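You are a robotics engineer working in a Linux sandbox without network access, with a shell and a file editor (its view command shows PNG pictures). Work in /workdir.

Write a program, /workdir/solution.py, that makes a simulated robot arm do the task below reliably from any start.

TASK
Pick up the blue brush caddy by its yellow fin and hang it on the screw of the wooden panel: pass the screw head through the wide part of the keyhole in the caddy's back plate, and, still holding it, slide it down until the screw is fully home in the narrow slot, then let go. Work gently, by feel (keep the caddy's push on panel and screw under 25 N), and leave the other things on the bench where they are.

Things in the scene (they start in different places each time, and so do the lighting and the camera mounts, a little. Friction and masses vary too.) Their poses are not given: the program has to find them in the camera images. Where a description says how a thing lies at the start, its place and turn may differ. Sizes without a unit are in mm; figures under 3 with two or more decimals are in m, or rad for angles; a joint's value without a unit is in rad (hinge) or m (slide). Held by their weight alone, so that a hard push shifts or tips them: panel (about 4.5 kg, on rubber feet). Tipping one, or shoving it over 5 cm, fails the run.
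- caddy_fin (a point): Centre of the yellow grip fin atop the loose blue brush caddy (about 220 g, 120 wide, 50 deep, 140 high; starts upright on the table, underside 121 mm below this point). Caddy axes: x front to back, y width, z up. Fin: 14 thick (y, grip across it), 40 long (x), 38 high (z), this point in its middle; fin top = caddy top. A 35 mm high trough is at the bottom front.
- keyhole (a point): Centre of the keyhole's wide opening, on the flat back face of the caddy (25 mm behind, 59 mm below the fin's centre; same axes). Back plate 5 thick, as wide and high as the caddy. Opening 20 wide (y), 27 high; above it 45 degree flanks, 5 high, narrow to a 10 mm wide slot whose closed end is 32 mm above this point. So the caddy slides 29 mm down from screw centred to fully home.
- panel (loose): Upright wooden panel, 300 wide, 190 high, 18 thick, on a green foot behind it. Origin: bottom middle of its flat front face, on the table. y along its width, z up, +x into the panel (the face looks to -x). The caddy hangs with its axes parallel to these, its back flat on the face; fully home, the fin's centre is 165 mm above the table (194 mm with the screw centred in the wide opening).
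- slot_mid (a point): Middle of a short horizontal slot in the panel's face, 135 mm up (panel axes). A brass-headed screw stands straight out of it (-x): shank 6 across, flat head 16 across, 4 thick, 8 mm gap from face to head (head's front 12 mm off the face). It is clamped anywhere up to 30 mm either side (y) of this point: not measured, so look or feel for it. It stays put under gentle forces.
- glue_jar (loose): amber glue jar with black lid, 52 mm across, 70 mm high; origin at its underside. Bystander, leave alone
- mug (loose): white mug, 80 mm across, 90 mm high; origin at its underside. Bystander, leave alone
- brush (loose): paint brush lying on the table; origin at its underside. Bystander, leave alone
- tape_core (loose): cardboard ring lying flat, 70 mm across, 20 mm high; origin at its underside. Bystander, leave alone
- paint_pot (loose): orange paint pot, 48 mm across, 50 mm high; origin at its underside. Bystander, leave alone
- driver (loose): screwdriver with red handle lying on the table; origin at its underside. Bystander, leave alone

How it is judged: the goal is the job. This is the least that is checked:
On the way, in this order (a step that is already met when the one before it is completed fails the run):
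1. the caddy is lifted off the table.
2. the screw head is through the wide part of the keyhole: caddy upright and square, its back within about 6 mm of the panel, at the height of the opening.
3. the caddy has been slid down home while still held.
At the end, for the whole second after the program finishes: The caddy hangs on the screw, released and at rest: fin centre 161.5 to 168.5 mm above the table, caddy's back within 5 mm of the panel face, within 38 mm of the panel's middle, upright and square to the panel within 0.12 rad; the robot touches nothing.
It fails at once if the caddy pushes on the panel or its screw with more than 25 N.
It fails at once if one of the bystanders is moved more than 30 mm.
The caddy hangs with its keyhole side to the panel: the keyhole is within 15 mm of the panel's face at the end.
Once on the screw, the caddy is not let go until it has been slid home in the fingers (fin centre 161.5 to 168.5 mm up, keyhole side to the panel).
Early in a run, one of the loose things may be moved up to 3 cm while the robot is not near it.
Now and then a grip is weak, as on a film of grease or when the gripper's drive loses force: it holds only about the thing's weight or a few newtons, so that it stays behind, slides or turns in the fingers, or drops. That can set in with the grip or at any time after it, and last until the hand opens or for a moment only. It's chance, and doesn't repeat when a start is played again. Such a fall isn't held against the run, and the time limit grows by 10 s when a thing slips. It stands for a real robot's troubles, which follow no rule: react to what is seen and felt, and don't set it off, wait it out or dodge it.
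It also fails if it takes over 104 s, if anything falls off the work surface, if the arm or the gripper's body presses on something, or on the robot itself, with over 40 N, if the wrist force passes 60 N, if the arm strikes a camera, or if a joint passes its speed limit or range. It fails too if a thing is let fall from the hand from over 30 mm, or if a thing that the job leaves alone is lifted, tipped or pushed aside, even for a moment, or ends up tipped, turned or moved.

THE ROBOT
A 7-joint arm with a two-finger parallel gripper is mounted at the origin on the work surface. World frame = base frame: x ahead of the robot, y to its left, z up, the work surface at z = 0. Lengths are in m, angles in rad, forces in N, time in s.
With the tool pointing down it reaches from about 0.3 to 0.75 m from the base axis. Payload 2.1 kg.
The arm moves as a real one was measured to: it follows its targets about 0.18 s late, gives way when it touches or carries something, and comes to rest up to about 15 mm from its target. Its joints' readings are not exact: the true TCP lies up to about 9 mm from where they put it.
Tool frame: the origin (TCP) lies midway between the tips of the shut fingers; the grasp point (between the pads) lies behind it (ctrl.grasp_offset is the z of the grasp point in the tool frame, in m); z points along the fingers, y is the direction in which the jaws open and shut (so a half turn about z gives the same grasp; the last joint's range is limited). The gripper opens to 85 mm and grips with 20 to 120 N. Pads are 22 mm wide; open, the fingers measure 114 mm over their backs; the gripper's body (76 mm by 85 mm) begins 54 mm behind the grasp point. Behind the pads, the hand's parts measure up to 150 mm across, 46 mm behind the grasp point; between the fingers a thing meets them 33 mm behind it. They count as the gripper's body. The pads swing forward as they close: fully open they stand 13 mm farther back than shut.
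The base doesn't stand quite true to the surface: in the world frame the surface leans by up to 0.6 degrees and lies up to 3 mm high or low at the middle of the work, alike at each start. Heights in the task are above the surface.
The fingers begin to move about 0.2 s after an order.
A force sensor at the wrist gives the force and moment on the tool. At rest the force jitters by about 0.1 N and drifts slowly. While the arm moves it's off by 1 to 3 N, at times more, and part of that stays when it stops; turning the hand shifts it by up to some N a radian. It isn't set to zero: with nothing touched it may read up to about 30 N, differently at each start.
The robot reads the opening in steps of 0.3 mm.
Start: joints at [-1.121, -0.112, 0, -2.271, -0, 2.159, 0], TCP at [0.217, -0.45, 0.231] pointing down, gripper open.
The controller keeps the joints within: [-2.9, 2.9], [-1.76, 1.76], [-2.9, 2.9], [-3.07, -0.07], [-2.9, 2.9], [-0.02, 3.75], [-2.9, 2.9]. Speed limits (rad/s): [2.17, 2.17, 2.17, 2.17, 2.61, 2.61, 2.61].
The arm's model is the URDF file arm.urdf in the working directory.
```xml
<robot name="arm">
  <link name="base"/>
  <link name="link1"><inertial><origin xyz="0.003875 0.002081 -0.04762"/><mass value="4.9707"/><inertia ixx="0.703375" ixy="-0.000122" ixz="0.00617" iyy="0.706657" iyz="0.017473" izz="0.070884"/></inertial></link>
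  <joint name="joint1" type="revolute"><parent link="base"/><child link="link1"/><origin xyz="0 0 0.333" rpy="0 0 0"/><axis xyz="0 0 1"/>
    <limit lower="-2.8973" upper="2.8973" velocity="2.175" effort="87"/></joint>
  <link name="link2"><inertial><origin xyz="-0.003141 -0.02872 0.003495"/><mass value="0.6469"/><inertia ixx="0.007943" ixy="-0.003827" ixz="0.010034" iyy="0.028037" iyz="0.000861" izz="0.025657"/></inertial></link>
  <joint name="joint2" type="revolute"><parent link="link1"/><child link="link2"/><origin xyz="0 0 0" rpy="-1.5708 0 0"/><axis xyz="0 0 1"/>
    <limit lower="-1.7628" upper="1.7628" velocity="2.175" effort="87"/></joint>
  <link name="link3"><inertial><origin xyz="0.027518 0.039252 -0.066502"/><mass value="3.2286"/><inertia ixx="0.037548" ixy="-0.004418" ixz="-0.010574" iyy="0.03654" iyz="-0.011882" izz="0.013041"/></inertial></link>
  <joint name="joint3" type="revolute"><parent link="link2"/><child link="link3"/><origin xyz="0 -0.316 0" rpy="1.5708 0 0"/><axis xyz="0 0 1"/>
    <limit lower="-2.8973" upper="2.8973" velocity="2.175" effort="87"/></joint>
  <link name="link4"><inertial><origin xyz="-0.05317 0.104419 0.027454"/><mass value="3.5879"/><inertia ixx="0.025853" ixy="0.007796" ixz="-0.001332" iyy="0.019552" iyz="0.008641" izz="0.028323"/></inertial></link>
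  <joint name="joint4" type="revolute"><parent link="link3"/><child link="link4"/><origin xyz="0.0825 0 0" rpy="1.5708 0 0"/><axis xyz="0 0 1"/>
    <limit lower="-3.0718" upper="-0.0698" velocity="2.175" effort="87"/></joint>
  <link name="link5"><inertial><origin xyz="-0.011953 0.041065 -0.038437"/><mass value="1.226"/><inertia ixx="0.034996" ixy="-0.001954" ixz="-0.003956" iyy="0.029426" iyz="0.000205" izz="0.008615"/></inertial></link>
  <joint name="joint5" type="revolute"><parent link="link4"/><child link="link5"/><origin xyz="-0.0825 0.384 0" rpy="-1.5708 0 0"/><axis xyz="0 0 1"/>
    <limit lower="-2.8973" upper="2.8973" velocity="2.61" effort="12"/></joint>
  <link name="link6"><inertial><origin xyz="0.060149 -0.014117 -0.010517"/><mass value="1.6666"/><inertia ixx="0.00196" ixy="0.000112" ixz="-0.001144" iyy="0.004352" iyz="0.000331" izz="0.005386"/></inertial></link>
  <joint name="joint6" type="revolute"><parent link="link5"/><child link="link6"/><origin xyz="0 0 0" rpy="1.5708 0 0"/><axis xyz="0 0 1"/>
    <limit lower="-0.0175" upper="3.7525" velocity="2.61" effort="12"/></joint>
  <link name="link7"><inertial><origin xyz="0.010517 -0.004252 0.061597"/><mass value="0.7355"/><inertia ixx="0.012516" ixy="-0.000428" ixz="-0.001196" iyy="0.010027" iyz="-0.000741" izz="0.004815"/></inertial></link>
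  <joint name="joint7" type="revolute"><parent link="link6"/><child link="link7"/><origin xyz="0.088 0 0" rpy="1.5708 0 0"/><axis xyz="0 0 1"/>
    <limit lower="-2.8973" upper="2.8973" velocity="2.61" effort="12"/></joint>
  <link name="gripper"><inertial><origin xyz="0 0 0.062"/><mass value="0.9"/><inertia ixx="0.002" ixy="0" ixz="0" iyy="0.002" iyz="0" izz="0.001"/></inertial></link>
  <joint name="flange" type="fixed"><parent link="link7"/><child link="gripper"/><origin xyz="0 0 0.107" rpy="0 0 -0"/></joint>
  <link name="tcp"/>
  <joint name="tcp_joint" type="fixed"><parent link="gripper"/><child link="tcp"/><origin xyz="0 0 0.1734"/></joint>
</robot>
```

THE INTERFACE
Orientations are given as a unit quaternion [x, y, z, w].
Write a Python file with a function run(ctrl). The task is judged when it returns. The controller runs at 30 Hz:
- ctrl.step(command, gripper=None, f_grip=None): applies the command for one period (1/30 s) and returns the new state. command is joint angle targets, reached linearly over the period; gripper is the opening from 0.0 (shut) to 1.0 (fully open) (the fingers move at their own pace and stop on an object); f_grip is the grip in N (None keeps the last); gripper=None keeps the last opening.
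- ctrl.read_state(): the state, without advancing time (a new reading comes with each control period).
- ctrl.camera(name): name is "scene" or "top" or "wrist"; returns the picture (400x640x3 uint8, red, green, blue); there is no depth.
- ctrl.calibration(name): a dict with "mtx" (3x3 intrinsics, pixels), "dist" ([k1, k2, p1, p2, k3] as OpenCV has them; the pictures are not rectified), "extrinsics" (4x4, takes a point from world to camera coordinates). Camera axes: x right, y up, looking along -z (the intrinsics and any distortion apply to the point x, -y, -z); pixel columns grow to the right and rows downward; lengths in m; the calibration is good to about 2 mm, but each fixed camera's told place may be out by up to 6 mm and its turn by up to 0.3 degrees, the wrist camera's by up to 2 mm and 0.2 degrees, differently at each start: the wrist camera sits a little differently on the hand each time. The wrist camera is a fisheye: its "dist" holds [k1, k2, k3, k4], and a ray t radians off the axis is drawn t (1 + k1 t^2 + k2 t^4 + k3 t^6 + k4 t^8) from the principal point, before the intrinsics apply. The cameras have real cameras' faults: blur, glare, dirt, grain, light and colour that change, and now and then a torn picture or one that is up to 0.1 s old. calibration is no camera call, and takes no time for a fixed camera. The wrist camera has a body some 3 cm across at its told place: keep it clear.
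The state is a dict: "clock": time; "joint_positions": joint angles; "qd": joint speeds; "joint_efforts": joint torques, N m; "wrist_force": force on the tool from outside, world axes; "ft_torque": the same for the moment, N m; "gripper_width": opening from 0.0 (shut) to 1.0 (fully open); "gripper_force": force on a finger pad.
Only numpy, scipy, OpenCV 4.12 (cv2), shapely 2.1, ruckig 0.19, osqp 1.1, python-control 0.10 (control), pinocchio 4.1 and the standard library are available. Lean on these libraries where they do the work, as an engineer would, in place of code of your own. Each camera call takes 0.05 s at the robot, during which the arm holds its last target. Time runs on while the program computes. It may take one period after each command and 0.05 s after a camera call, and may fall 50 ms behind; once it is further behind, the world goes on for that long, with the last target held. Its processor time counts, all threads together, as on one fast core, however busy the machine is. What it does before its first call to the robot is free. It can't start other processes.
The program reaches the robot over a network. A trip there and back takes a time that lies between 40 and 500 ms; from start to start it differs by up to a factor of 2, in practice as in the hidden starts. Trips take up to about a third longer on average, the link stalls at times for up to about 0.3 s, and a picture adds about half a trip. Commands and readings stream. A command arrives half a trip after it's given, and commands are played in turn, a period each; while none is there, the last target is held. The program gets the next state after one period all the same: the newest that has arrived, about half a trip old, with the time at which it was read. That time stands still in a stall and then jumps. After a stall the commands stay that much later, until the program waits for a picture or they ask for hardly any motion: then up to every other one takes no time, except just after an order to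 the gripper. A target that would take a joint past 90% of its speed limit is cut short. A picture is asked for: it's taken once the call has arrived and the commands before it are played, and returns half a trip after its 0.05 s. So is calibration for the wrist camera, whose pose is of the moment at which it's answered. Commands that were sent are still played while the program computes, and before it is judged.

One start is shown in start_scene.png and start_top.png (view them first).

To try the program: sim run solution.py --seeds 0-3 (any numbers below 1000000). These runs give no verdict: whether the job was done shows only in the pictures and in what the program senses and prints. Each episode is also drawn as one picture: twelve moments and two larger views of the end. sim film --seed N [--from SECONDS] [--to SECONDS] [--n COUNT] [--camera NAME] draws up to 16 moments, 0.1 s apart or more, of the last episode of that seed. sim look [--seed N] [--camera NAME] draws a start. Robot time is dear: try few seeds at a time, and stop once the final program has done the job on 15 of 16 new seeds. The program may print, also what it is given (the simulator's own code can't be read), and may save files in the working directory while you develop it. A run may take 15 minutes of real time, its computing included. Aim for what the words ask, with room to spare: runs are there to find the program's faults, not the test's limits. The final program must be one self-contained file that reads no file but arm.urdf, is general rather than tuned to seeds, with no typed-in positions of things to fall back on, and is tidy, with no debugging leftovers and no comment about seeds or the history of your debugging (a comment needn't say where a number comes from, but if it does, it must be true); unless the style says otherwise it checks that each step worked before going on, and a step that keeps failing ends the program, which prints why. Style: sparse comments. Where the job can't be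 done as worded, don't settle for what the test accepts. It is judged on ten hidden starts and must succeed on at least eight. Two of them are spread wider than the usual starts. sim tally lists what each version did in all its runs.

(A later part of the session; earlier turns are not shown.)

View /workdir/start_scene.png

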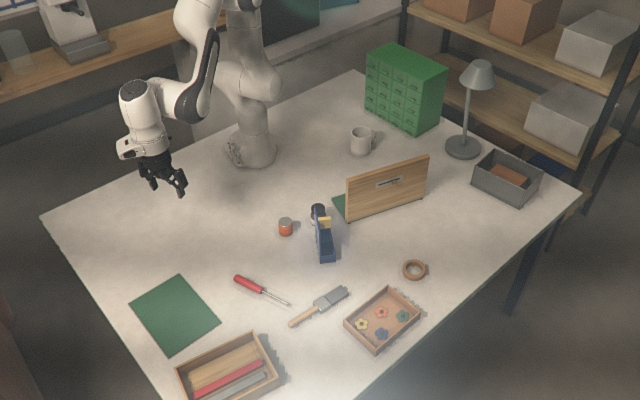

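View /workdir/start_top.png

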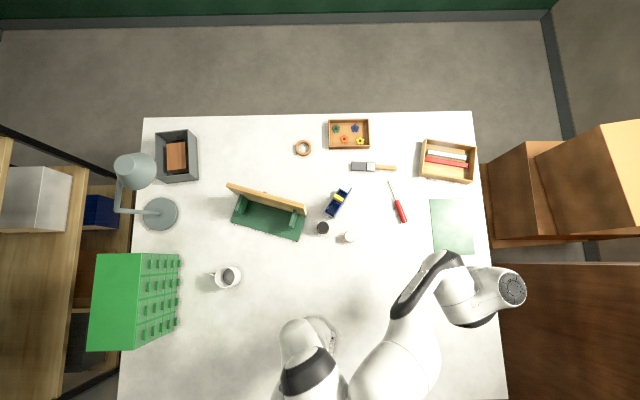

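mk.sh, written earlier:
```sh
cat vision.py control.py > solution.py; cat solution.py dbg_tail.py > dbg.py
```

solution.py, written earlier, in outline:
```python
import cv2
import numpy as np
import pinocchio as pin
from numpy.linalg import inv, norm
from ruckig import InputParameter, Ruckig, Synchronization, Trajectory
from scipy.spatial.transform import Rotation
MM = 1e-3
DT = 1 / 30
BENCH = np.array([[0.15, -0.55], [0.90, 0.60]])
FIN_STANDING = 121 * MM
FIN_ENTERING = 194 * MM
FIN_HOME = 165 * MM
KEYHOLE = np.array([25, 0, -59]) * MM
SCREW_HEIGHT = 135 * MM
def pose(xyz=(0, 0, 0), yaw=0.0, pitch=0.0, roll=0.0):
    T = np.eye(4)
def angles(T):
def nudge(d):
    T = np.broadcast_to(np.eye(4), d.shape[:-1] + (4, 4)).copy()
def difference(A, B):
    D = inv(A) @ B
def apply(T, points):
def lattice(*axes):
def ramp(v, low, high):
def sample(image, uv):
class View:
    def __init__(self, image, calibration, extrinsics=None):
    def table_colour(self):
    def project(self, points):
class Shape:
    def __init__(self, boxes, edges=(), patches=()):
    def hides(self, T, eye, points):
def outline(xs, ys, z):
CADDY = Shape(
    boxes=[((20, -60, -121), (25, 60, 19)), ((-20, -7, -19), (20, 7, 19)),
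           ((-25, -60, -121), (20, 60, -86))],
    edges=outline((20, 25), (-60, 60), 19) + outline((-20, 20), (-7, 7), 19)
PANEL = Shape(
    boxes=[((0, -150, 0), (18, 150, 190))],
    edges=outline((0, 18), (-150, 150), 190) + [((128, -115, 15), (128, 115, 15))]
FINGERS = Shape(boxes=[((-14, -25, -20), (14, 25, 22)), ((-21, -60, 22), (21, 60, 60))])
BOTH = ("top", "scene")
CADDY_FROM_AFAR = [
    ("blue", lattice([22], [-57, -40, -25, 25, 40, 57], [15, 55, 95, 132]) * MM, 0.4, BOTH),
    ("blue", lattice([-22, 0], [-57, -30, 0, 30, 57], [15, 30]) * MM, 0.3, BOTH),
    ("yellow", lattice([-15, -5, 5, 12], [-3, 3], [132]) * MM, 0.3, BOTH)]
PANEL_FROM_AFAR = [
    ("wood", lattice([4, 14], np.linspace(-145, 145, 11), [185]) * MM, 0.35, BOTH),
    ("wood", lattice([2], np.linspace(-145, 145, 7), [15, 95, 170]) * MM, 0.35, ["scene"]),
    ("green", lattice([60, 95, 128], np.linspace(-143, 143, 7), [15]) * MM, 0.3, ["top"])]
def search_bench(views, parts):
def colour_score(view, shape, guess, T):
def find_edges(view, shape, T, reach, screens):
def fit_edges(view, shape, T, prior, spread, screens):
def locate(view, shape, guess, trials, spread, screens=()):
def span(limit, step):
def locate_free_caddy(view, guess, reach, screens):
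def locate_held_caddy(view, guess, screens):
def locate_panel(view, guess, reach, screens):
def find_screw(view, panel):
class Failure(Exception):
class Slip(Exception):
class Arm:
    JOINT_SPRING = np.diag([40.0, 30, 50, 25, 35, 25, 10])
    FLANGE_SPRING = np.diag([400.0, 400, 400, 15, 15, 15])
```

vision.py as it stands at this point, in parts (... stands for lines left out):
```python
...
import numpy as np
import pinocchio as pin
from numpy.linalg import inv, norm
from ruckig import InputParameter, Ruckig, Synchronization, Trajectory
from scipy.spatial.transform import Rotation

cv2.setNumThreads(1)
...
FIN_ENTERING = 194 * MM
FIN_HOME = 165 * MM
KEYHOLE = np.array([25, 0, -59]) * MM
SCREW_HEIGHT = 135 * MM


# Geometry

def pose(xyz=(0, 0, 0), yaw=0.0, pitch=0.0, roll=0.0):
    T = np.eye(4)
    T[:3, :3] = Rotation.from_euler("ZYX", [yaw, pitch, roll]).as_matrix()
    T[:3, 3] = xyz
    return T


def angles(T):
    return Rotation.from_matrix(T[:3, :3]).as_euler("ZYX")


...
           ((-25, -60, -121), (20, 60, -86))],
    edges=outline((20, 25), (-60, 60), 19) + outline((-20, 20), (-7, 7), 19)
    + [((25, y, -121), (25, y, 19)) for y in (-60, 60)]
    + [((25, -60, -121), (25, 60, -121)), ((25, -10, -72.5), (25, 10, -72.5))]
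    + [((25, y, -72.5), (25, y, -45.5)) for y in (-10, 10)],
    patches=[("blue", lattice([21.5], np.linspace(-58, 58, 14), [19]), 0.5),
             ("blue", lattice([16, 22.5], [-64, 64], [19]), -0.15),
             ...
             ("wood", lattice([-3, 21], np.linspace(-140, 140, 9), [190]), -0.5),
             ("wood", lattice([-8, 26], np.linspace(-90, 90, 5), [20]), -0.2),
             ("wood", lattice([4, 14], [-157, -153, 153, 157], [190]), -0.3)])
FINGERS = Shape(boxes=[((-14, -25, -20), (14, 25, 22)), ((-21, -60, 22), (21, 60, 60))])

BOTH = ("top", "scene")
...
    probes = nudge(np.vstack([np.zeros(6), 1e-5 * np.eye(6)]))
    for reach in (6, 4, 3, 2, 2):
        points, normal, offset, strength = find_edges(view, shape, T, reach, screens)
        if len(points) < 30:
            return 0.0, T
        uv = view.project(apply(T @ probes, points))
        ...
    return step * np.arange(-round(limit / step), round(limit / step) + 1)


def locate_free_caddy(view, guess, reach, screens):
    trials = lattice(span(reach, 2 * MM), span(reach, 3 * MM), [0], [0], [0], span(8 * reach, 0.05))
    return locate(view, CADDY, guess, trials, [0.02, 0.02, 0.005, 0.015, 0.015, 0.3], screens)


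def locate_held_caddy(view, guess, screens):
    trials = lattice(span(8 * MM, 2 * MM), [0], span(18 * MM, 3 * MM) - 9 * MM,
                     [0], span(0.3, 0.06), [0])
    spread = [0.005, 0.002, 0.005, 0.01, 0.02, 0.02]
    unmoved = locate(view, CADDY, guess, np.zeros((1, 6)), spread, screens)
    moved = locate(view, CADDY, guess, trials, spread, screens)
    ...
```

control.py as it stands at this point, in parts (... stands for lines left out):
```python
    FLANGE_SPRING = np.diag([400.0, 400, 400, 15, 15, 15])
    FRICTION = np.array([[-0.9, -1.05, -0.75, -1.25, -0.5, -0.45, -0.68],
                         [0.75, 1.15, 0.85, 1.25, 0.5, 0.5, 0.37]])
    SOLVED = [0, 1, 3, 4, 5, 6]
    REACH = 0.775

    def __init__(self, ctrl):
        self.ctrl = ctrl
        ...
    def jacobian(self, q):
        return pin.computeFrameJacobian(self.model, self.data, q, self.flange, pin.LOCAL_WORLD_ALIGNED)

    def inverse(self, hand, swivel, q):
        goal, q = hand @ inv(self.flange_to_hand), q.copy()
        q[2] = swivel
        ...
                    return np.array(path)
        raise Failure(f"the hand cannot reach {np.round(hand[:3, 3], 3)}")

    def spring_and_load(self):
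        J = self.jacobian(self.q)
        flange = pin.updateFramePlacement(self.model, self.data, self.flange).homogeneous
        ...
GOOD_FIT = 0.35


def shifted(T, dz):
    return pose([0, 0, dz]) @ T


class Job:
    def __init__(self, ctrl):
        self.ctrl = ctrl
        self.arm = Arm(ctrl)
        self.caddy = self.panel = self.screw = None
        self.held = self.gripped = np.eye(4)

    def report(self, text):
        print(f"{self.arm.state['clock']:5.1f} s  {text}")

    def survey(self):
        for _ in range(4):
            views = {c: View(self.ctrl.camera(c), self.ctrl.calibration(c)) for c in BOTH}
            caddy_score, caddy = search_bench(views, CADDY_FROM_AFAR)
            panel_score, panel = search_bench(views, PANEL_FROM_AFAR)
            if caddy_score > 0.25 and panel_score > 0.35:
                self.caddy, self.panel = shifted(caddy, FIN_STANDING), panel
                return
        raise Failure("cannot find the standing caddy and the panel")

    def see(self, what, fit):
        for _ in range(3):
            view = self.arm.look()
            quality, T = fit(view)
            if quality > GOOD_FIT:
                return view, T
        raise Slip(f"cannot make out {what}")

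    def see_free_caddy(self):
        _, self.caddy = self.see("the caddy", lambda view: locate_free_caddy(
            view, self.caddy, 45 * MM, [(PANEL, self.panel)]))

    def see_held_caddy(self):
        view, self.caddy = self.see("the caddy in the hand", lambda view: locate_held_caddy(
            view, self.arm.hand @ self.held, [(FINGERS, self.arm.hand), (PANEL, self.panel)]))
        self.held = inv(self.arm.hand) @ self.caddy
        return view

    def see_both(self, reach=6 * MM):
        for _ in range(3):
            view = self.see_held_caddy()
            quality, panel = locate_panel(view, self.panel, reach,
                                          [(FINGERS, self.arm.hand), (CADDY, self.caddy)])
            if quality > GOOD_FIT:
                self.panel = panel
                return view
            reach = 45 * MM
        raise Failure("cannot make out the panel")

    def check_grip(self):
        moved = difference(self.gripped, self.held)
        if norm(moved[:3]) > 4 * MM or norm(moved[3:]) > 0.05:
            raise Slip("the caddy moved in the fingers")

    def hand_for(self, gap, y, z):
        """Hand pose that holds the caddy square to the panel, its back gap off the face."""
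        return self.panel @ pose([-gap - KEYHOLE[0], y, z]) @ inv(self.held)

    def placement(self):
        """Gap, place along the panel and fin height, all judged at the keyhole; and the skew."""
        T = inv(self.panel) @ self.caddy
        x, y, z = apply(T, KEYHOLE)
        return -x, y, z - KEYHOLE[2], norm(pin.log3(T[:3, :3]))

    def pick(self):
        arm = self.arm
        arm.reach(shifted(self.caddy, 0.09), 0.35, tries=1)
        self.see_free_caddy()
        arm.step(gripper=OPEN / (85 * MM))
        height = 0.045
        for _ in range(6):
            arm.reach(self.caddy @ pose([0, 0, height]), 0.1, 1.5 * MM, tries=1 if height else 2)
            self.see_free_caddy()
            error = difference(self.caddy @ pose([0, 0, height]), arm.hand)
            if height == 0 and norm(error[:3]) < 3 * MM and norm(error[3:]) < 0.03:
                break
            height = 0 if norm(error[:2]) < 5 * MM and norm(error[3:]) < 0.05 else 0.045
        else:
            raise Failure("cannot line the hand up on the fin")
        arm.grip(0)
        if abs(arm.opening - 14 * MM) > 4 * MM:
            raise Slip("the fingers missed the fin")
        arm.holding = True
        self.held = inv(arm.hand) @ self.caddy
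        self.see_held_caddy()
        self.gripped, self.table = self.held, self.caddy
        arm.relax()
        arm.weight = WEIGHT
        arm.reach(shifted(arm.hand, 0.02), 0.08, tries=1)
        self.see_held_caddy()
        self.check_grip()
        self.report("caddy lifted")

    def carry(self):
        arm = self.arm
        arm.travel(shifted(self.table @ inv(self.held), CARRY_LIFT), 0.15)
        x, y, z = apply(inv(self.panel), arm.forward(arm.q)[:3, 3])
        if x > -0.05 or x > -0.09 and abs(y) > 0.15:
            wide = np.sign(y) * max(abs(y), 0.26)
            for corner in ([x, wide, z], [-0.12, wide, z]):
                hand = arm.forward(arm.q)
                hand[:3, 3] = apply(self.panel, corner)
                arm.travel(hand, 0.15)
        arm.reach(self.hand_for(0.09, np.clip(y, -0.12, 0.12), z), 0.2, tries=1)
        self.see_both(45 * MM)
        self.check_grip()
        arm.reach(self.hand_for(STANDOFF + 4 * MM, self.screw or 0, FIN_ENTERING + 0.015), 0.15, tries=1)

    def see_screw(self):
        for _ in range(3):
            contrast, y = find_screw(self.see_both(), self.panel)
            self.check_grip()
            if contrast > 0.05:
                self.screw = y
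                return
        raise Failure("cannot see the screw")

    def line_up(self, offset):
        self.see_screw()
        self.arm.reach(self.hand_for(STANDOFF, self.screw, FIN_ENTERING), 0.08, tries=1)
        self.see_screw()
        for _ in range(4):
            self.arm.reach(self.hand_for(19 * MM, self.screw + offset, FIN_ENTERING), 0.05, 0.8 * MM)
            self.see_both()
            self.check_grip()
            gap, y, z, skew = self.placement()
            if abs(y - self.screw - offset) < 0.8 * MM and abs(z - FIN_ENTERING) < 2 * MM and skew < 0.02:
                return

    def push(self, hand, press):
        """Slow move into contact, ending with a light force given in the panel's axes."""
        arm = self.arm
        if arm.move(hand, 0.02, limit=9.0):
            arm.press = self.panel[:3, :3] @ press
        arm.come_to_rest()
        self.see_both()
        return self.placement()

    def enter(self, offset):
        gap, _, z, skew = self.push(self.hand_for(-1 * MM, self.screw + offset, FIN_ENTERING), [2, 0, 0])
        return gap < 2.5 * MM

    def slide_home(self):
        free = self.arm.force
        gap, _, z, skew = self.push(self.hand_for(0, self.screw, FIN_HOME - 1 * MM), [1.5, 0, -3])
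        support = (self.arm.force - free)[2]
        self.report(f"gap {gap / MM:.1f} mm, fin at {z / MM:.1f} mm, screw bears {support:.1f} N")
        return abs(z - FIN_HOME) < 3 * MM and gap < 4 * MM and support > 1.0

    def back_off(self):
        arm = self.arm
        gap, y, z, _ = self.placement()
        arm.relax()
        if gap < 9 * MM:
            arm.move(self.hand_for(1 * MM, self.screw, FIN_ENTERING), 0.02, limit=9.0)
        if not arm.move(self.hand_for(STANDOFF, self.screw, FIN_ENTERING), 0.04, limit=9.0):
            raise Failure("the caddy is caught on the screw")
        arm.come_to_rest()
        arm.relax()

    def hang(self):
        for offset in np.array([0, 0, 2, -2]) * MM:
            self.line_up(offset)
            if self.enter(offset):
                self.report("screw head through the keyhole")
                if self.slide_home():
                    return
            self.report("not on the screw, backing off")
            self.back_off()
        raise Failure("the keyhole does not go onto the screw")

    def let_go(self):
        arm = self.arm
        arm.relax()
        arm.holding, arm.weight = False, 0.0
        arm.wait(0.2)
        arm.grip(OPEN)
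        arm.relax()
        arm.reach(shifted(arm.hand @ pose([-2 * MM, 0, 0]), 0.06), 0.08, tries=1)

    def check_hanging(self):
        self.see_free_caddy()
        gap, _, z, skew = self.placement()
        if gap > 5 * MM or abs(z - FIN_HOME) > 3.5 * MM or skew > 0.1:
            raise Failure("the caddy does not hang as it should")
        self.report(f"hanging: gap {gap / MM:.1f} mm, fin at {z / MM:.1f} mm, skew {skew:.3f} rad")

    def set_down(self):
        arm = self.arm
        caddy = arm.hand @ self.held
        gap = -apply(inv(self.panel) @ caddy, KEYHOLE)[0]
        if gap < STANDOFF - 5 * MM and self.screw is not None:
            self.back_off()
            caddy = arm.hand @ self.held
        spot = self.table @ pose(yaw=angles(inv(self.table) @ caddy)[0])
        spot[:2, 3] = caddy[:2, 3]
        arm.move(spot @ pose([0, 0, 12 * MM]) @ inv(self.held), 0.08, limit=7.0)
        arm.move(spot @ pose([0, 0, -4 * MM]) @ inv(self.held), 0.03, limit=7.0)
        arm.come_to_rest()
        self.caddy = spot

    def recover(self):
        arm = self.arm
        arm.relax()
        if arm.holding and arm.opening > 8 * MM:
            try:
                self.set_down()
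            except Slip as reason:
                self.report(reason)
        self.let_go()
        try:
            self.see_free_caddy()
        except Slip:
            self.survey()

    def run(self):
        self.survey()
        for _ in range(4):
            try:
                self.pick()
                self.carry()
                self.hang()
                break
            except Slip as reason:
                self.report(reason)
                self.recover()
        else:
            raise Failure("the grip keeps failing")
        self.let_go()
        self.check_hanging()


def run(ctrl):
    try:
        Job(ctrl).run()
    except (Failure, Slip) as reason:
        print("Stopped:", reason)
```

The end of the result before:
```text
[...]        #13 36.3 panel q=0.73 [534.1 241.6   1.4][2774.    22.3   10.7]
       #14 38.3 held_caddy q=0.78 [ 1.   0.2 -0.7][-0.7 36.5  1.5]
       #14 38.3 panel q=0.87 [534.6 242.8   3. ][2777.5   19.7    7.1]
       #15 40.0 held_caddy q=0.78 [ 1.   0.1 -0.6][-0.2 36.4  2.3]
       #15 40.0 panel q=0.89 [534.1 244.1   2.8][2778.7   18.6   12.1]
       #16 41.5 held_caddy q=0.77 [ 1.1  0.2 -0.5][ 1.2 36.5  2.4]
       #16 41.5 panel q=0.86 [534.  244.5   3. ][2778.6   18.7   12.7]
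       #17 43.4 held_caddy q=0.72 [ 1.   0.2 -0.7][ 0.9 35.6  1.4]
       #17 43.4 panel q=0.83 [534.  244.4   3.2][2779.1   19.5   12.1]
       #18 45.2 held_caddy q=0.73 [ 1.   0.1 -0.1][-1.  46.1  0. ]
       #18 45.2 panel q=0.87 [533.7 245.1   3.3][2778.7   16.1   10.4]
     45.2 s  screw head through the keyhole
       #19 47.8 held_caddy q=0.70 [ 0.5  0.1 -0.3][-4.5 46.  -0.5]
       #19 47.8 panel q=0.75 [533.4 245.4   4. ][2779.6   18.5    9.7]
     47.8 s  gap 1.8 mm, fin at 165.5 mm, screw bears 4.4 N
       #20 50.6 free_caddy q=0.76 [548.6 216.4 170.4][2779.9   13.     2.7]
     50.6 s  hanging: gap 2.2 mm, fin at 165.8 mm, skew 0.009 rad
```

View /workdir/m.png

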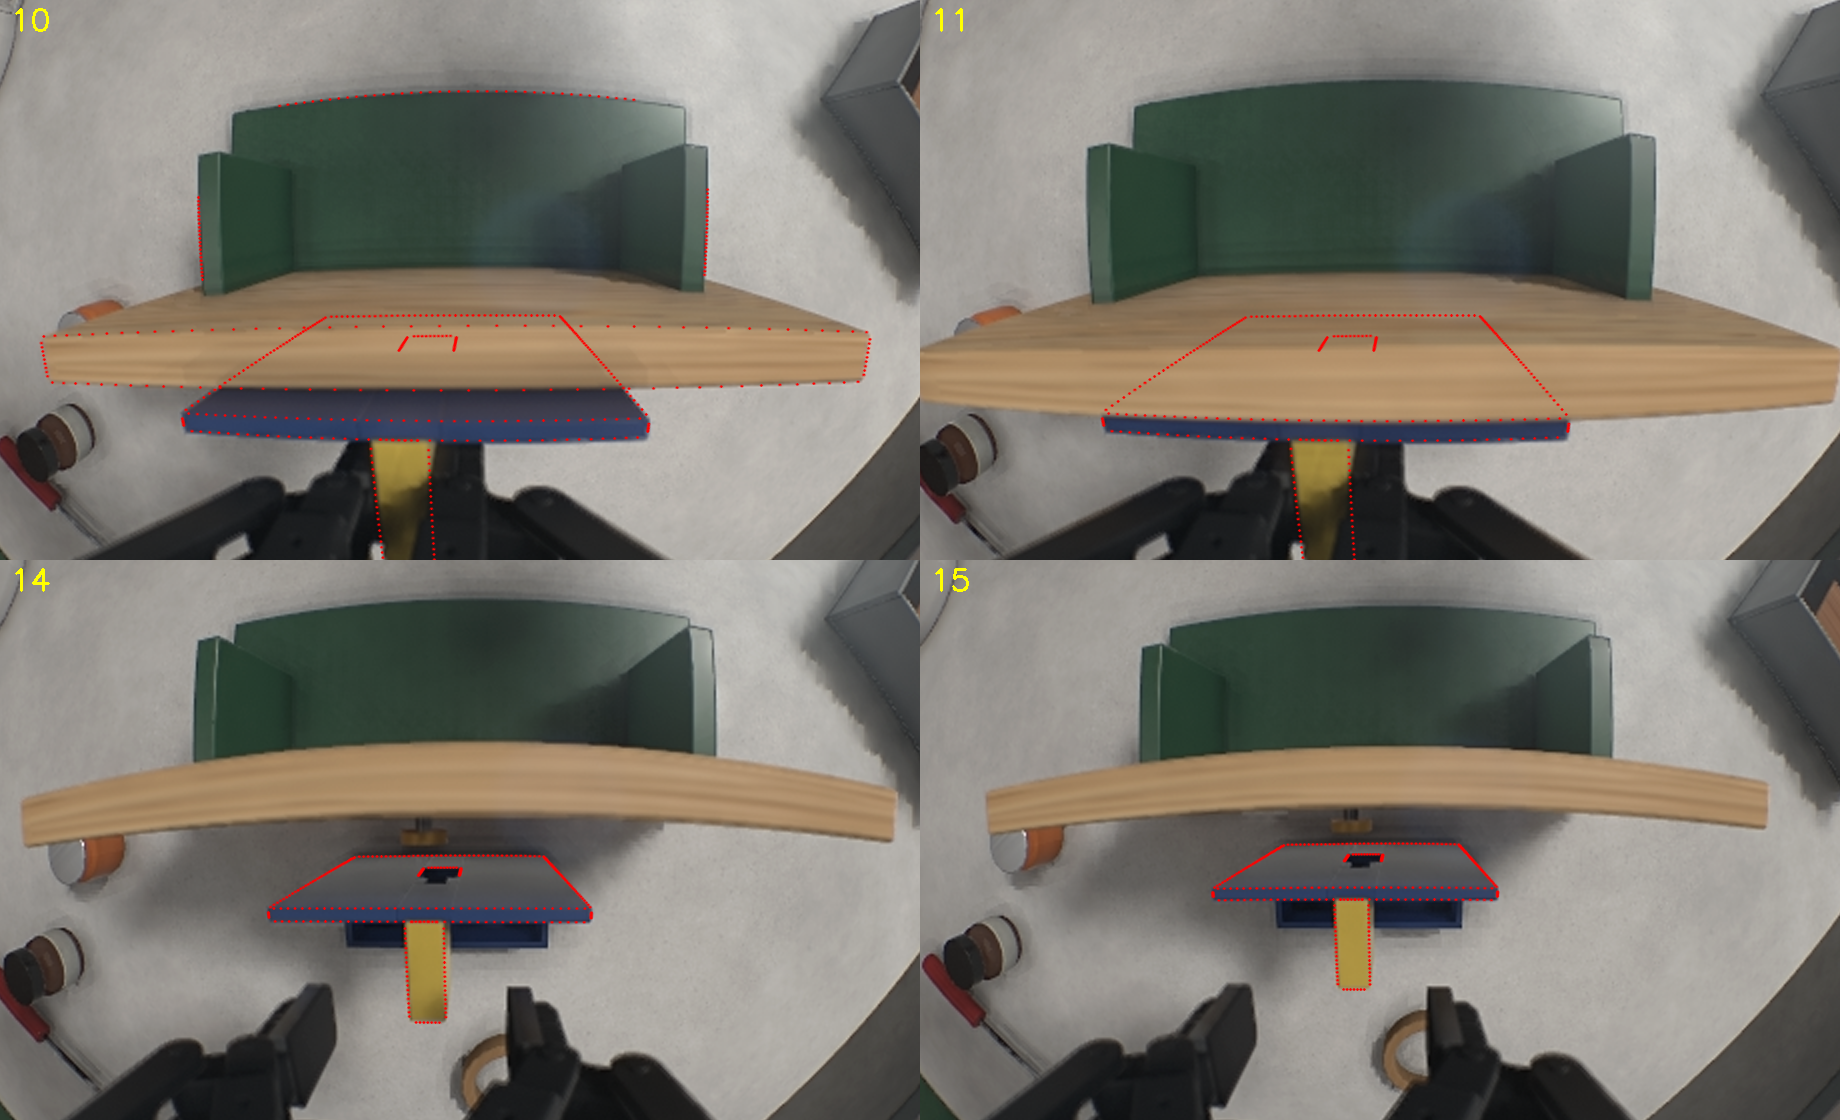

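```bash
cd /workdir; python - <<'E'
s=open('vision.py').read()
s=s.replace("((-21, -60, 22), (21, 60, 60))","((-16, -60, 22), (16, 60, 60))")
s=s.replace("from ruckig import InputParameter, Ruckig, Synchronization, Trajectory\n","from ruckig import InputParameter, Ruckig, Trajectory\nfrom scipy.optimize import least_squares\n")
s=s.replace("    + [((25, -60, -121), (25, 60, -121)), ((25, -10, -72.5), (25, 10, -72.5))]","    + [((25, -60, -121), (25, 60, -121)), ((25, -10, -72.5), (25, 10, -72.5))]\n    + outline((-25, 20), (-60, 60), -86)")
s=s.replace("if len(points) < 30:","if len(points) < 20:")
s=s.replace('''def locate_held_caddy(view, guess, screens):''','''def locate_held_caddy(view, guess, screens, pitch_spread):''').replace("[0.005, 0.002, 0.005, 0.01, 0.02, 0.02]","[0.005, 0.002, 0.005, 0.005, pitch_spread, 0.01]")
open('vision.py','w').write(s)

s=open('control.py').read()
a=s.index("    def inverse(self");b=s.index("    def spring_and_load")
s=s[:a]+'''    def error(self, q, hand):
        now = self.forward(q) @ inv(self.flange_to_hand)
        goal = hand @ inv(self.flange_to_hand)
        return np.r_[goal[:3, 3] - now[:3, 3], pin.log3(goal[:3, :3] @ now[:3, :3].T)]

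    def solve(self, hand, seed, posture, margin):
        """Joints for a hand pose, as near the posture as the joint ranges allow."""
        low, high = self.model.lowerPositionLimit + margin, self.model.upperPositionLimit - margin
        weights = np.array([1, 1, 4, 1, 1, 1, 0.3]) * 1e-3
        fit = least_squares(lambda q: np.r_[self.error(q, hand), weights * (q - posture)],
                            np.clip(seed, low + 1e-6, high - 1e-6),
                            lambda q: np.vstack([-self.jacobian(q), np.diag(weights)]),
                            bounds=(low, high), gtol=1e-12, max_nfev=150)
        return fit.cost if norm(fit.fun[:6]) < 0.5 * MM else np.inf, fit.x

    def inverse(self, hand):
        """Nearby poses keep the arm's posture; distant ones may swing the elbow or unwind the wrist."""
        change = difference(self.forward(self.q), hand)
        if norm(change[:3]) < 0.105 and norm(change[3:]) < 0.4:
            cost, q = self.solve(hand, self.q, self.q, 0.05)
            if np.isfinite(cost):
                return q
        bearing = np.arctan2(hand[1, 3], hand[0, 3])
        wrist = (bearing - angles(hand)[0]) % (2 * np.pi) - np.pi
        posture = np.array([bearing, 0.3, 0, -2.0, 0, 2.3, wrist])
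        seeds = [posture + [swing, 0, -swing, 0, 0, 0, 0] for swing in (0, 1, -1)]
        cost, q = min((self.solve(hand, seed, posture, 0.15) for seed in seeds), key=lambda r: r[0])
        if not np.isfinite(cost):
            raise Failure(f"the hand cannot reach {np.round(hand[:3, 3], 3).tolist()}")
        return q

    def plan(self, hand, speed):
        """Joint path that takes the hand along a straight line."""
        start, goal = self.q, self.inverse(hand)
        a, b = self.forward(start), self.forward(goal)
        length, turn = norm((b - a)[:3, 3]) + 1e-4, np.abs(goal - start).max() + 1e-4
        request, trajectory = InputParameter(1), Trajectory(1)
        request.current_position, request.target_position = [0.0], [1.0]
        request.max_velocity = [min(speed / length, 1.2 / turn)]
        request.max_acceleration = [min(0.5 / length, 2.5 / turn)]
        request.max_jerk = [6 * request.max_acceleration[0]]
        Ruckig(1).calculate(request, trajectory)
        path = [start]
        for t in np.arange(DT, trajectory.duration + DT, DT):
            s = trajectory.at_time(min(t, trajectory.duration))[0][0]
            q = start + s * (goal - start)
            on_line = pose(((1 - s) * a + s * b)[:3, 3], angles(self.forward(q))[0],
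                           *((1 - s) * angles(a) + s * angles(b))[1:])
            for _ in range(3):
                J = self.jacobian(q)
                q = q + J.T @ np.linalg.solve(J @ J.T + 1e-4 * np.eye(6), self.error(q, on_line))
            path.append(q)
        return np.array(path)

'''+s[b:]
s=s.replace("    SOLVED = [0, 1, 3, 4, 5, 6]\n    REACH = 0.775\n","")
a=s.index("# The job")
s=s[:a]+'''# The job

def shifted(T, dz):
    return pose([0, 0, dz]) @ T


class Job:
    def __init__(self, ctrl):
        self.ctrl = ctrl
        self.arm = Arm(ctrl)
        self.parked = self.arm.hand
        self.caddy = self.panel = None
        self.picked_at = None
        self.screw = 0.0
        self.held = self.gripped = np.eye(4)
        self.free_force = np.zeros(3)

    def report(self, text):
        print(f"{self.arm.state['clock']:5.1f} s  {text}")

    # Looking

    def survey(self):
        for _ in range(4):
            views = {c: View(self.ctrl.camera(c), self.ctrl.calibration(c)) for c in BOTH}
            caddy_score, caddy = search_bench(views, CADDY_FROM_AFAR)
            panel_score, panel = search_bench(views, PANEL_FROM_AFAR)
            if caddy_score > 0.25 and panel_score > 0.35:
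                self.caddy, self.panel = shifted(caddy, FIN_STANDING), panel
                return
        raise Failure("cannot find the standing caddy and the panel")

    def see_caddy(self, fit):
        for _ in range(3):
            view = self.arm.look()
            quality, caddy = fit(view)
            if quality > GOOD_FIT:
                self.caddy = caddy
                return view
        raise Slip("the caddy is not where it was expected")

    def see_free_caddy(self):
        return self.see_caddy(lambda view: locate_free_caddy(view, self.caddy, [(PANEL, self.panel)]))

    def see_held_caddy(self, pitch_spread=0.02):
        view = self.see_caddy(lambda view: locate_held_caddy(
            view, self.arm.hand @ self.held, [(FINGERS, self.arm.hand), (PANEL, self.panel)],
            pitch_spread))
        self.held = inv(self.arm.hand) @ self.caddy
        return view

    def see_both(self, reach=6 * MM, pitch_spread=0.02):
        for _ in range(3):
            view = self.see_held_caddy(pitch_spread)
            quality, panel = locate_panel(view, self.panel, reach,
                                          [(FINGERS, self.arm.hand), (CADDY, self.caddy)])
            if quality > GOOD_FIT:
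                self.panel = panel
                return view
            reach = 45 * MM
        raise Failure("cannot make out the panel")

    def see_screw(self):
        for _ in range(3):
            contrast, y = find_screw(self.see_both(), self.panel)
            self.check_grip()
            if contrast > 0.06:
                self.screw = y
                return
        raise Failure("cannot see the screw")

    def check_grip(self):
        moved = difference(self.gripped, self.held)
        if norm(moved[:3]) > 4 * MM or norm(moved[3:]) > 0.05:
            raise Slip("the caddy moved in the fingers")
        if self.arm.state["gripper_force"] < 0.6 * GRIP_FORCE:
            raise Slip("the gripper lost force")

    def placement(self):
        """Gap, place along the panel and fin height, all judged at the keyhole; and the skew."""
        T = inv(self.panel) @ self.caddy
        x, y, z = apply(T, KEYHOLE)
        return -x, y, z - KEYHOLE[2], norm(pin.log3(T[:3, :3]))

    def on_screw(self):
        gap, y, z, _ = self.placement()
        return -6 * MM < gap < 8 * MM and abs(y) < 40 * MM and z > FIN_HOME - 6 * MM

    def hand_for(self, gap, y, z):
        """Hand pose that holds the caddy square to the panel, its back a gap off the face."""
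        return self.panel @ pose([-gap - KEYHOLE[0], y, z]) @ inv(self.held)

    # Steps

    def approach_fin(self):
        arm, height = self.arm, HOVER
        if norm((arm.hand - self.caddy)[:2, 3]) > 0.02:
            arm.reach(shifted(self.caddy, 0.10), 0.35, tries=1)
            self.see_free_caddy()
        arm.step(gripper=OPEN / STROKE)
        for _ in range(6):
            arm.reach(self.caddy @ pose([0, 0, height]), 0.1, 1.5 * MM, tries=1 if height else 2)
            self.see_free_caddy()
            error = difference(self.caddy @ pose([0, 0, height]), arm.hand)
            if height == 0 and norm(error[:3]) < 3 * MM and norm(error[3:]) < 0.03:
                return
            height = 0 if norm(error[:2]) < 5 * MM and norm(error[3:]) < 0.05 else HOVER
        raise Failure("cannot line the hand up on the fin")

    def pick(self):
        arm = self.arm
        self.approach_fin()
        self.held = inv(arm.hand) @ self.caddy
        arm.grip(0)
        if abs(arm.opening - 14 * MM) > 4 * MM:
            raise Slip("the fingers missed the fin")
        self.see_held_caddy()
        self.gripped = self.held
        if not self.on_screw():
            self.picked_at = self.caddy
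        arm.relax()
        arm.holding, arm.weight = True, WEIGHT
        arm.reach(shifted(arm.hand, 0.015), 0.08, tries=1)
        self.see_held_caddy()
        self.check_grip()
        self.free_force = arm.force
        self.report("caddy lifted")

    def carry(self):
        arm = self.arm
        arm.travel(shifted(self.picked_at @ inv(self.held), CARRY_LIFT), 0.15)
        x, y, z = apply(inv(self.panel), arm.forward(arm.q)[:3, 3])
        if abs(y) > 0.06 or x < -0.1 or self.placement()[3] > 0.3:
            if x > -0.09 and abs(y) > 0.15:
                wide = np.sign(y) * max(abs(y), 0.26)
                for corner in ([x, wide, z], [-0.12, wide, z]):
                    hand = arm.forward(arm.q)
                    hand[:3, 3] = apply(self.panel, corner)
                    arm.travel(hand, 0.15)
            arm.reach(self.within_reach(self.hand_for(0.09, np.clip(y, -0.12, 0.12), z)), 0.2, tries=1)
            self.see_both(45 * MM)
            self.check_grip()
        arm.reach(self.hand_for(STANDOFF, self.screw, FIN_ENTERING + 0.01), 0.15, tries=1)

    @staticmethod
    def within_reach(hand):
        hand[:2, 3] *= min(1, REACH / norm(hand[:2, 3]))
        return hand

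    def line_up(self, offset):
        """Centre the keyhole while the screw is in view, then close in on the joint readings."""
        arm = self.arm
        self.see_screw()
        for _ in range(4):
            arm.reach(self.hand_for(SIGHTING, self.screw + offset, FIN_ENTERING), 0.08, tries=1)
            self.see_screw()
            _, y, z, skew = self.placement()
            if abs(y - self.screw - offset) < 3 * MM and abs(z - FIN_ENTERING) < 4 * MM and skew < 0.03:
                break
        else:
            raise Failure("cannot line the keyhole up with the screw")
        arm.reach(self.hand_for(16 * MM, self.screw + offset, FIN_ENTERING), 0.05, 0.7 * MM, tries=4)
        self.see_held_caddy()
        self.check_grip()
        self.free_force = arm.force

    def push(self, hand, press, pitch_spread):
        """Slow move into contact, ending with a light force given in the panel's axes."""
        arm = self.arm
        if arm.move(hand, 0.02, CONTACT_LIMIT):
            arm.press = self.panel[:3, :3] @ press
        arm.come_to_rest()
        self.see_both(pitch_spread=pitch_spread)
        return self.placement()

    def enter(self, offset):
        for _ in range(2):
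            gap = self.push(self.hand_for(-1 * MM, self.screw + offset, FIN_ENTERING), [2, 0, 0], 0.01)[0]
            if not 2.5 * MM < gap < 8 * MM:
                break
        return self.on_screw()

    def slide_home(self):
        for _ in range(2):
            gap, _, z, _ = self.push(self.hand_for(0, self.screw, FIN_HOME - 1 * MM), [1.5, 0, -3], 0.002)
            support = (self.arm.force - self.free_force)[2]
            self.report(f"gap {gap / MM:.1f} mm, fin at {z / MM:.1f} mm, screw bears {support:.1f} N")
            if abs(z - FIN_HOME) < 2.5 * MM and self.on_screw() and support > 1.0:
                return True
        return False

    def back_off(self):
        arm = self.arm
        gap, y, _, _ = self.placement()
        arm.relax()
        arm.move(self.hand_for(max(gap, 1 * MM), y, FIN_ENTERING), 0.02, CONTACT_LIMIT)
        if not arm.move(self.hand_for(STANDOFF, y, FIN_ENTERING), 0.04, CONTACT_LIMIT):
            raise Failure("the caddy is caught on the screw")
        arm.come_to_rest()
        arm.relax()

    def hang(self):
        for offset in np.array([0, 0, 2, -2]) * MM:
            if not self.on_screw():
                self.line_up(offset)
            if self.enter(offset):
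                self.report("screw head through the keyhole")
                if self.slide_home():
                    return
            self.report("not on the screw, backing off")
            self.back_off()
            self.see_both()
        raise Failure("the keyhole does not go onto the screw")

    def let_go(self):
        arm = self.arm
        arm.relax()
        arm.holding, arm.weight = False, 0.0
        arm.wait(0.2)
        arm.grip(OPEN)
        arm.relax()
        arm.reach(shifted(arm.hand @ pose([-2 * MM, 0, 0]), 0.055), 0.08, tries=1)

    def check_hanging(self):
        view = self.see_free_caddy()
        quality, panel = locate_panel(view, self.panel, 6 * MM, [(CADDY, self.caddy)])
        if quality > GOOD_FIT:
            self.panel = panel
        gap, _, z, skew = self.placement()
        found = f"gap {gap / MM:.1f} mm, fin at {z / MM:.1f} mm, skew {skew:.3f} rad"
        if gap > 5 * MM or abs(z - FIN_HOME) > 3.5 * MM or skew > 0.1:
            raise Failure("the caddy does not hang as it should: " + found)
        self.report("hanging: " + found)

    # Recovery

    def set_down(self):
        """Stand the caddy where it was picked up or before the panel's middle, whichever is nearer."""
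        arm = self.arm
        self.caddy = arm.hand @ self.held
        gap, y, _, _ = self.placement()
        if gap < 20 * MM and abs(y) < 0.05:
            self.back_off()
        before_panel = self.panel @ pose([-STANDOFF - 8 * MM - KEYHOLE[0], self.screw, FIN_STANDING])
        spot = min(self.picked_at, before_panel, key=lambda T: norm((T - self.caddy)[:2, 3]))
        height = max((arm.hand @ self.held - spot)[2, 3], 0)
        for lift, speed in ((height, 0.15), (min(height, 0.012), 0.08), (-0.004, 0.03)):
            if not arm.move(shifted(spot, lift) @ inv(self.held), speed, CONTACT_LIMIT):
                break
        arm.come_to_rest()
        self.caddy = spot

    def recover(self):
        arm = self.arm
        arm.relax()
        if arm.holding and arm.opening > 8 * MM:
            try:
                self.set_down()
            except Slip as reason:
                self.report(reason)
        self.let_go()
        self.find_again()

    def find_again(self):
        arm = self.arm
        below = pose([*arm.hand[:2, 3], self.picked_at[2, 3]], angles(arm.hand)[0])
        hanging = self.panel @ pose([-KEYHOLE[0] - 2 * MM, self.screw, FIN_HOME])
        view = arm.look()
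        fits = [locate_free_caddy(view, guess, [(PANEL, self.panel)]) for guess in (below, hanging)]
        quality, self.caddy = max(fits, key=lambda fit: fit[0])
        if quality < 0.5:
            arm.travel(shifted(arm.hand, 0.3 - arm.hand[2, 3]))
            arm.reach(shifted(self.parked, 0.05), 0.35, tries=1)
            self.survey()

    def run(self):
        self.survey()
        self.picked_at = self.caddy
        for _ in range(5):
            try:
                self.pick()
                if not self.on_screw():
                    self.carry()
                self.hang()
                break
            except Slip as reason:
                self.report(reason)
                self.recover()
        else:
            raise Failure("the grip keeps failing")
        self.let_go()
        self.check_hanging()


'''+s[s.index("def run(ctrl)"):]
s=s.replace("85 * MM)","STROKE)").replace("(STROKE)","STROKE").replace("* 85 * MM","* STROKE")
open('control.py','w').write(s)
s=open('vision.py').read()
s=s.replace("SCREW_HEIGHT = 135 * MM\n",'''SCREW_HEIGHT = 135 * MM
WEIGHT = 2.2
STROKE = 85 * MM
REACH = 0.765

GRIP_FORCE = 80.0
CONTACT_LIMIT = 9.0
OPEN = 55 * MM
HOVER = 45 * MM
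CARRY_LIFT = 98 * MM
STANDOFF = 36 * MM
SIGHTING = 31 * MM
GOOD_FIT = 0.35
''')
s=s.replace('''def locate_free_caddy(view, guess, reach, screens):
    trials = lattice(span(reach, 2 * MM), span(reach, 3 * MM), [0], [0], [0], span(8 * reach, 0.05))''','''def locate_free_caddy(view, guess, screens):
    trials = lattice(span(44 * MM, 2 * MM), span(45 * MM, 3 * MM), [0], [0], [0], span(0.35, 0.05))''')
open('vision.py','w').write(s)
E
sh mk.sh; cat > t5.py <<'E'
from solution import *
import pickle,time
np.set_printoptions(precision=2,suppress=True,linewidth=170)
D=pickle.load(open('d/fix0.pkl','rb'))
class C:
    grasp_offset=-.0187
    def read_state(s): return D['s']
    def calibration(s,n): return D[n][1]
a=Arm(C());q0=a.q.copy()
for x,y in ((.42,-.1),(.52,-.07),(.6,-.2),(.7,-.2)):
  for d in (-60,-25,-15,-5,0,5,15,25):
    yaw=np.arctan2(y,x)+np.radians(d);a.q=q0;out=[];t=time.process_time()
    try:
      for T,v in ((pose([x,y,.22],yaw),.35),(pose([x+.01,y,.17],yaw-.12*np.sign(d)),.1),(pose([x+.01,y,.121],yaw-.12*np.sign(d)),.1),(pose([x+.01,y,.22],yaw-.12*np.sign(d)),.1),(pose([.68,.08,.22],2.5),.2)):
        p=a.plan(T,v);P=np.array([a.forward(q) for q in p]);a.q=p[-1]
        out.append((round(len(p)/30,1),round(float(np.abs(np.diff(p,axis=0)).max()*30),1),round(float(np.abs(p[:,6]).max()),2),round(float(norm(a.error(p[-1],T))*1e3),1)))
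        if v==.1 and T[2,3]==.121: qq=a.q
      print(x,d,qq,*out,round(time.process_time()-t,2))
    except Failure as e: print(x,d,e)
E
OMP_NUM_THREADS=1 python t5.py
```

```text
0.42 -60 [-0.23 -0.05  0.   -2.59  0.    2.54 -2.21] (2.4, 1.2, 2.09, 0.0) (0.9, 0.3, 2.21, 0.0) (0.9, 0.3, 2.21, 0.0) (1.4, 0.3, 2.21, 0.0) (3.2, 1.2, 2.21, 0.0) 0.1
0.42 -25 [-0.23 -0.05  0.   -2.59  0.    2.54 -2.82] (3.0, 1.2, 2.71, 0.0) (0.9, 0.3, 2.82, 0.0) (0.9, 0.3, 2.82, 0.0) (1.4, 0.3, 2.82, 0.0) (3.7, 1.2, 2.82, 0.0) 0.1
0.42 -15 [ 0.96 -0.12 -1.21 -2.58 -0.2   2.53 -2.85] (3.0, 1.2, 2.75, 0.1) (0.9, 0.5, 2.85, 0.1) (1.1, 0.9, 2.85, 0.2) (1.4, 0.6, 2.85, 0.0) (3.4, 1.4, 2.54, 0.0) 0.11
0.42 -5 [ 1.17 -0.27 -1.44 -2.57 -0.45  2.48 -2.85] (3.0, 1.3, 2.75, 0.1) (0.9, 0.5, 2.85, 0.0) (1.0, 0.6, 2.85, 0.1) (1.4, 0.5, 2.85, 0.0) (3.5, 1.4, 2.58, 0.0) 0.1
0.42 0 [ 1.14 -0.24 -1.41 -2.57 -0.4   2.49 -2.85] (3.0, 1.3, 2.75, 0.1) (0.9, 0.4, 2.85, 0.0) (1.0, 0.7, 2.85, 0.1) (1.4, 0.5, 2.85, 0.0) (3.5, 1.4, 2.56, 0.0) 0.11
0.42 5 [-1.63 -0.28  1.45 -2.57  0.46  2.48  2.85] (3.0, 1.3, 2.75, 0.1) (0.9, 0.5, 2.85, 0.0) (1.0, 0.6, 2.85, 0.1) (1.4, 0.5, 2.85, 0.0) (2.2, 1.9, 2.58, 0.0) 0.1
0.42 15 [-1.44 -0.13  1.23 -2.58  0.22  2.53  2.85] (3.0, 1.3, 2.75, 0.1) (1.0, 0.6, 2.85, 0.1) (1.1, 0.9, 2.85, 0.2) (1.4, 0.6, 2.85, 0.0) (2.2, 1.5, 2.54, 0.0) 0.11
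0.42 25 [-0.23 -0.05  0.   -2.59  0.    2.54  2.83] (3.0, 1.2, 2.71, 0.0) (0.9, 0.3, 2.83, 0.0) (0.9, 0.3, 2.83, 0.0) (1.4, 0.3, 2.83, 0.0) (2.4, 1.3, 2.83, 0.0) 0.09
0.52 -60 [-0.13  0.19  0.   -2.27 -0.    2.46 -2.21] (2.5, 1.2, 2.09, 0.0) (0.9, 0.2, 2.21, 0.0) (0.9, 0.2, 2.21, 0.0) (1.4, 0.2, 2.21, 0.0) (3.2, 1.2, 2.21, 0.0) 0.08
0.52 -25 [-0.13  0.19  0.   -2.27 -0.    2.46 -2.82] (3.0, 1.2, 2.71, 0.0) (0.9, 0.2, 2.82, 0.0) (0.9, 0.2, 2.82, 0.0) (1.4, 0.2, 2.82, 0.0) (3.7, 1.2, 2.82, 0.0) 0.1
0.52 -15 [-1.44  0.81  1.39 -2.19 -0.98  2.1  -2.35] (3.0, 12.7, 2.72, 0.5) (1.1, 1.0, 2.72, 0.0) (0.9, 0.5, 2.49, 0.0) (1.4, 0.4, 2.57, 0.0) (3.5, 1.2, 2.57, 0.0) 0.12
0.52 -5 [ 1.7  -1.71 -1.4  -2.15 -1.6   1.35 -2.35] (3.1, 1.6, 2.21, 0.0) (0.9, 0.3, 2.34, 0.0) (0.9, 0.2, 2.35, 0.0) (1.4, 0.3, 2.37, 0.0) (3.3, 27.9, 2.37, 0.0) 0.12
0.52 0 [ 1.7  -1.71 -1.4  -2.15 -1.6   1.35 -2.32] (3.1, 1.6, 2.3, 0.0) (0.9, 0.2, 2.31, 0.0) (0.9, 0.2, 2.32, 0.0) (1.4, 0.3, 2.34, 0.0) (3.3, 31.0, 2.34, 0.0) 0.11
0.52 5 [-1.96 -1.71  1.4  -2.15  1.6   1.35  2.35] (2.6, 1.5, 2.21, 0.0) (0.9, 0.3, 2.35, 0.0) (0.9, 0.2, 2.35, 0.0) (1.4, 0.3, 2.38, 0.0) (2.4, 33.6, 2.38, 0.0) 0.1
0.52 15 [ 1.18  0.81 -1.39 -2.19  0.98  2.11  2.36] (3.0, 12.8, 2.76, 0.5) (1.1, 1.0, 2.72, 0.0) (0.9, 0.5, 2.49, 0.0) (1.4, 0.4, 2.58, 0.0) (2.2, 1.3, 2.58, 0.0) 0.11
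0.52 25 [-0.13  0.19  0.   -2.27 -0.    2.46  2.83] (3.0, 1.2, 2.71, 0.0) (0.9, 0.2, 2.83, 0.0) (0.9, 0.2, 2.83, 0.0) (1.4, 0.2, 2.83, 0.0) (2.4, 1.2, 2.83, 0.0) 0.09
0.6 -60 [-0.32  0.46  0.   -1.85 -0.    2.31 -2.21] (2.5, 1.3, 2.09, 0.0) (0.9, 0.2, 2.21, 0.0) (0.9, 0.2, 2.21, 0.0) (1.4, 0.2, 2.21, 0.0) (3.2, 1.2, 2.21, 0.0) 0.1
0.6 -25 [-0.32  0.46  0.   -1.85 -0.    2.31 -2.82] (3.0, 1.3, 2.71, 0.0) (0.9, 0.2, 2.82, 0.0) (0.9, 0.2, 2.82, 0.0) (1.4, 0.2, 2.82, 0.0) (3.7, 1.2, 2.82, 0.0) 0.1
0.6 -15 [-0.8   0.53  0.54 -1.84 -0.34  2.27 -2.78] (3.0, 1.2, 2.75, 0.1) (0.9, 0.2, 2.82, 0.0) (0.9, 0.2, 2.82, 0.0) (1.4, 0.2, 2.85, 0.0) (3.7, 1.2, 2.85, 0.0) 0.1
0.6 -5 [-1.17  0.75  0.99 -1.8  -0.74  2.13 -2.73] (3.0, 1.4, 2.75, 0.1) (0.9, 0.3, 2.79, 0.0) (0.9, 0.2, 2.79, 0.0) (1.4, 0.2, 2.85, 0.0) (3.7, 1.2, 2.85, 0.0) 0.11
0.6 0 [-1.26  0.88  1.15 -1.79 -0.9   2.03 -2.61] (3.0, 1.5, 2.75, 0.1) (0.9, 0.3, 2.75, 0.0) (0.9, 0.3, 2.67, 0.0) (1.4, 0.3, 2.74, 0.0) (3.6, 1.2, 2.74, 0.0) 0.11
0.6 5 [ 0.53  0.75 -0.99 -1.8   0.74  2.13  2.74] (3.0, 1.5, 2.75, 0.1) (0.9, 0.3, 2.8, 0.0) (0.9, 0.2, 2.8, 0.0) (1.4, 0.2, 2.85, 0.0) (2.4, 1.2, 2.85, 0.0) 0.1
0.6 15 [ 0.17  0.53 -0.53 -1.84  0.34  2.27  2.79] (3.0, 1.3, 2.75, 0.1) (0.9, 0.2, 2.83, 0.0) (0.9, 0.2, 2.83, 0.0) (1.4, 0.2, 2.85, 0.0) (2.4, 1.2, 2.85, 0.0) 0.09
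0.6 25 [-0.32  0.46  0.   -1.85 -0.    2.31  2.83] (3.0, 1.3, 2.71, 0.0) (0.9, 0.2, 2.83, 0.0) (0.9, 0.2, 2.83, 0.0) (1.4, 0.2, 2.83, 0.0) (2.4, 1.2, 2.83, 0.0) 0.09
0.7 -60 [-0.27  0.76  0.   -1.35 -0.    2.1  -2.21] (2.6, 1.3, 2.09, 0.0) (0.9, 0.2, 2.21, 0.0) (0.9, 0.2, 2.21, 0.0) (1.4, 0.2, 2.21, 0.0) (3.2, 1.2, 2.21, 0.0) 0.09
0.7 -25 [-0.27  0.76  0.   -1.35 -0.    2.1  -2.82] (3.0, 1.3, 2.71, 0.0) (0.9, 0.2, 2.82, 0.0) (0.9, 0.2, 2.82, 0.0) (1.4, 0.2, 2.82, 0.0) (3.7, 1.2, 2.82, 0.0) 0.1
0.7 -15 [-0.57  0.8   0.41 -1.34 -0.34  2.07 -2.83] (3.0, 1.2, 2.75, 0.0) (0.9, 0.2, 2.85, 0.0) (0.9, 0.2, 2.85, 0.0) (1.4, 0.2, 2.85, 0.0) (3.7, 1.2, 2.85, 0.0) 0.1
0.7 -5 [-0.87  1.    0.91 -1.3  -0.79  1.93 -2.81] (3.0, 1.4, 2.75, 0.1) (0.9, 0.2, 2.84, 0.0) (0.9, 0.1, 2.84, 0.0) (1.4, 0.2, 2.85, 0.0) (3.7, 1.3, 2.85, 0.0) 0.1
0.7 0 [-0.97  1.16  1.17 -1.28 -1.05  1.8  -2.7 ] (3.0, 1.5, 2.75, 0.2) (0.9, 0.2, 2.75, 0.0) (0.9, 0.2, 2.73, 0.0) (1.4, 0.2, 2.76, 0.0) (3.6, 1.3, 2.76, 0.0) 0.11
0.7 5 [ 0.32  1.   -0.92 -1.3   0.79  1.93  2.82] (3.0, 1.6, 2.75, 0.1) (0.9, 0.2, 2.85, 0.0) (0.9, 0.1, 2.85, 0.0) (1.4, 0.2, 2.85, 0.0) (2.4, 1.3, 2.85, 0.0) 0.1
0.7 15 [ 0.04  0.81 -0.43 -1.34  0.35  2.07  2.83] (3.0, 1.4, 2.75, 0.0) (0.9, 0.2, 2.85, 0.0) (0.9, 0.2, 2.85, 0.0) (1.4, 0.2, 2.85, 0.0) (2.4, 1.2, 2.85, 0.0) 0.09
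0.7 25 [-0.27  0.76 -0.   -1.35  0.    2.1   2.83] (3.0, 1.3, 2.71, 0.0) (0.9, 0.2, 2.83, 0.0) (0.9, 0.2, 2.83, 0.0) (1.4, 0.2, 2.83, 0.0) (2.4, 1.2, 2.83, 0.0) 0.09
```

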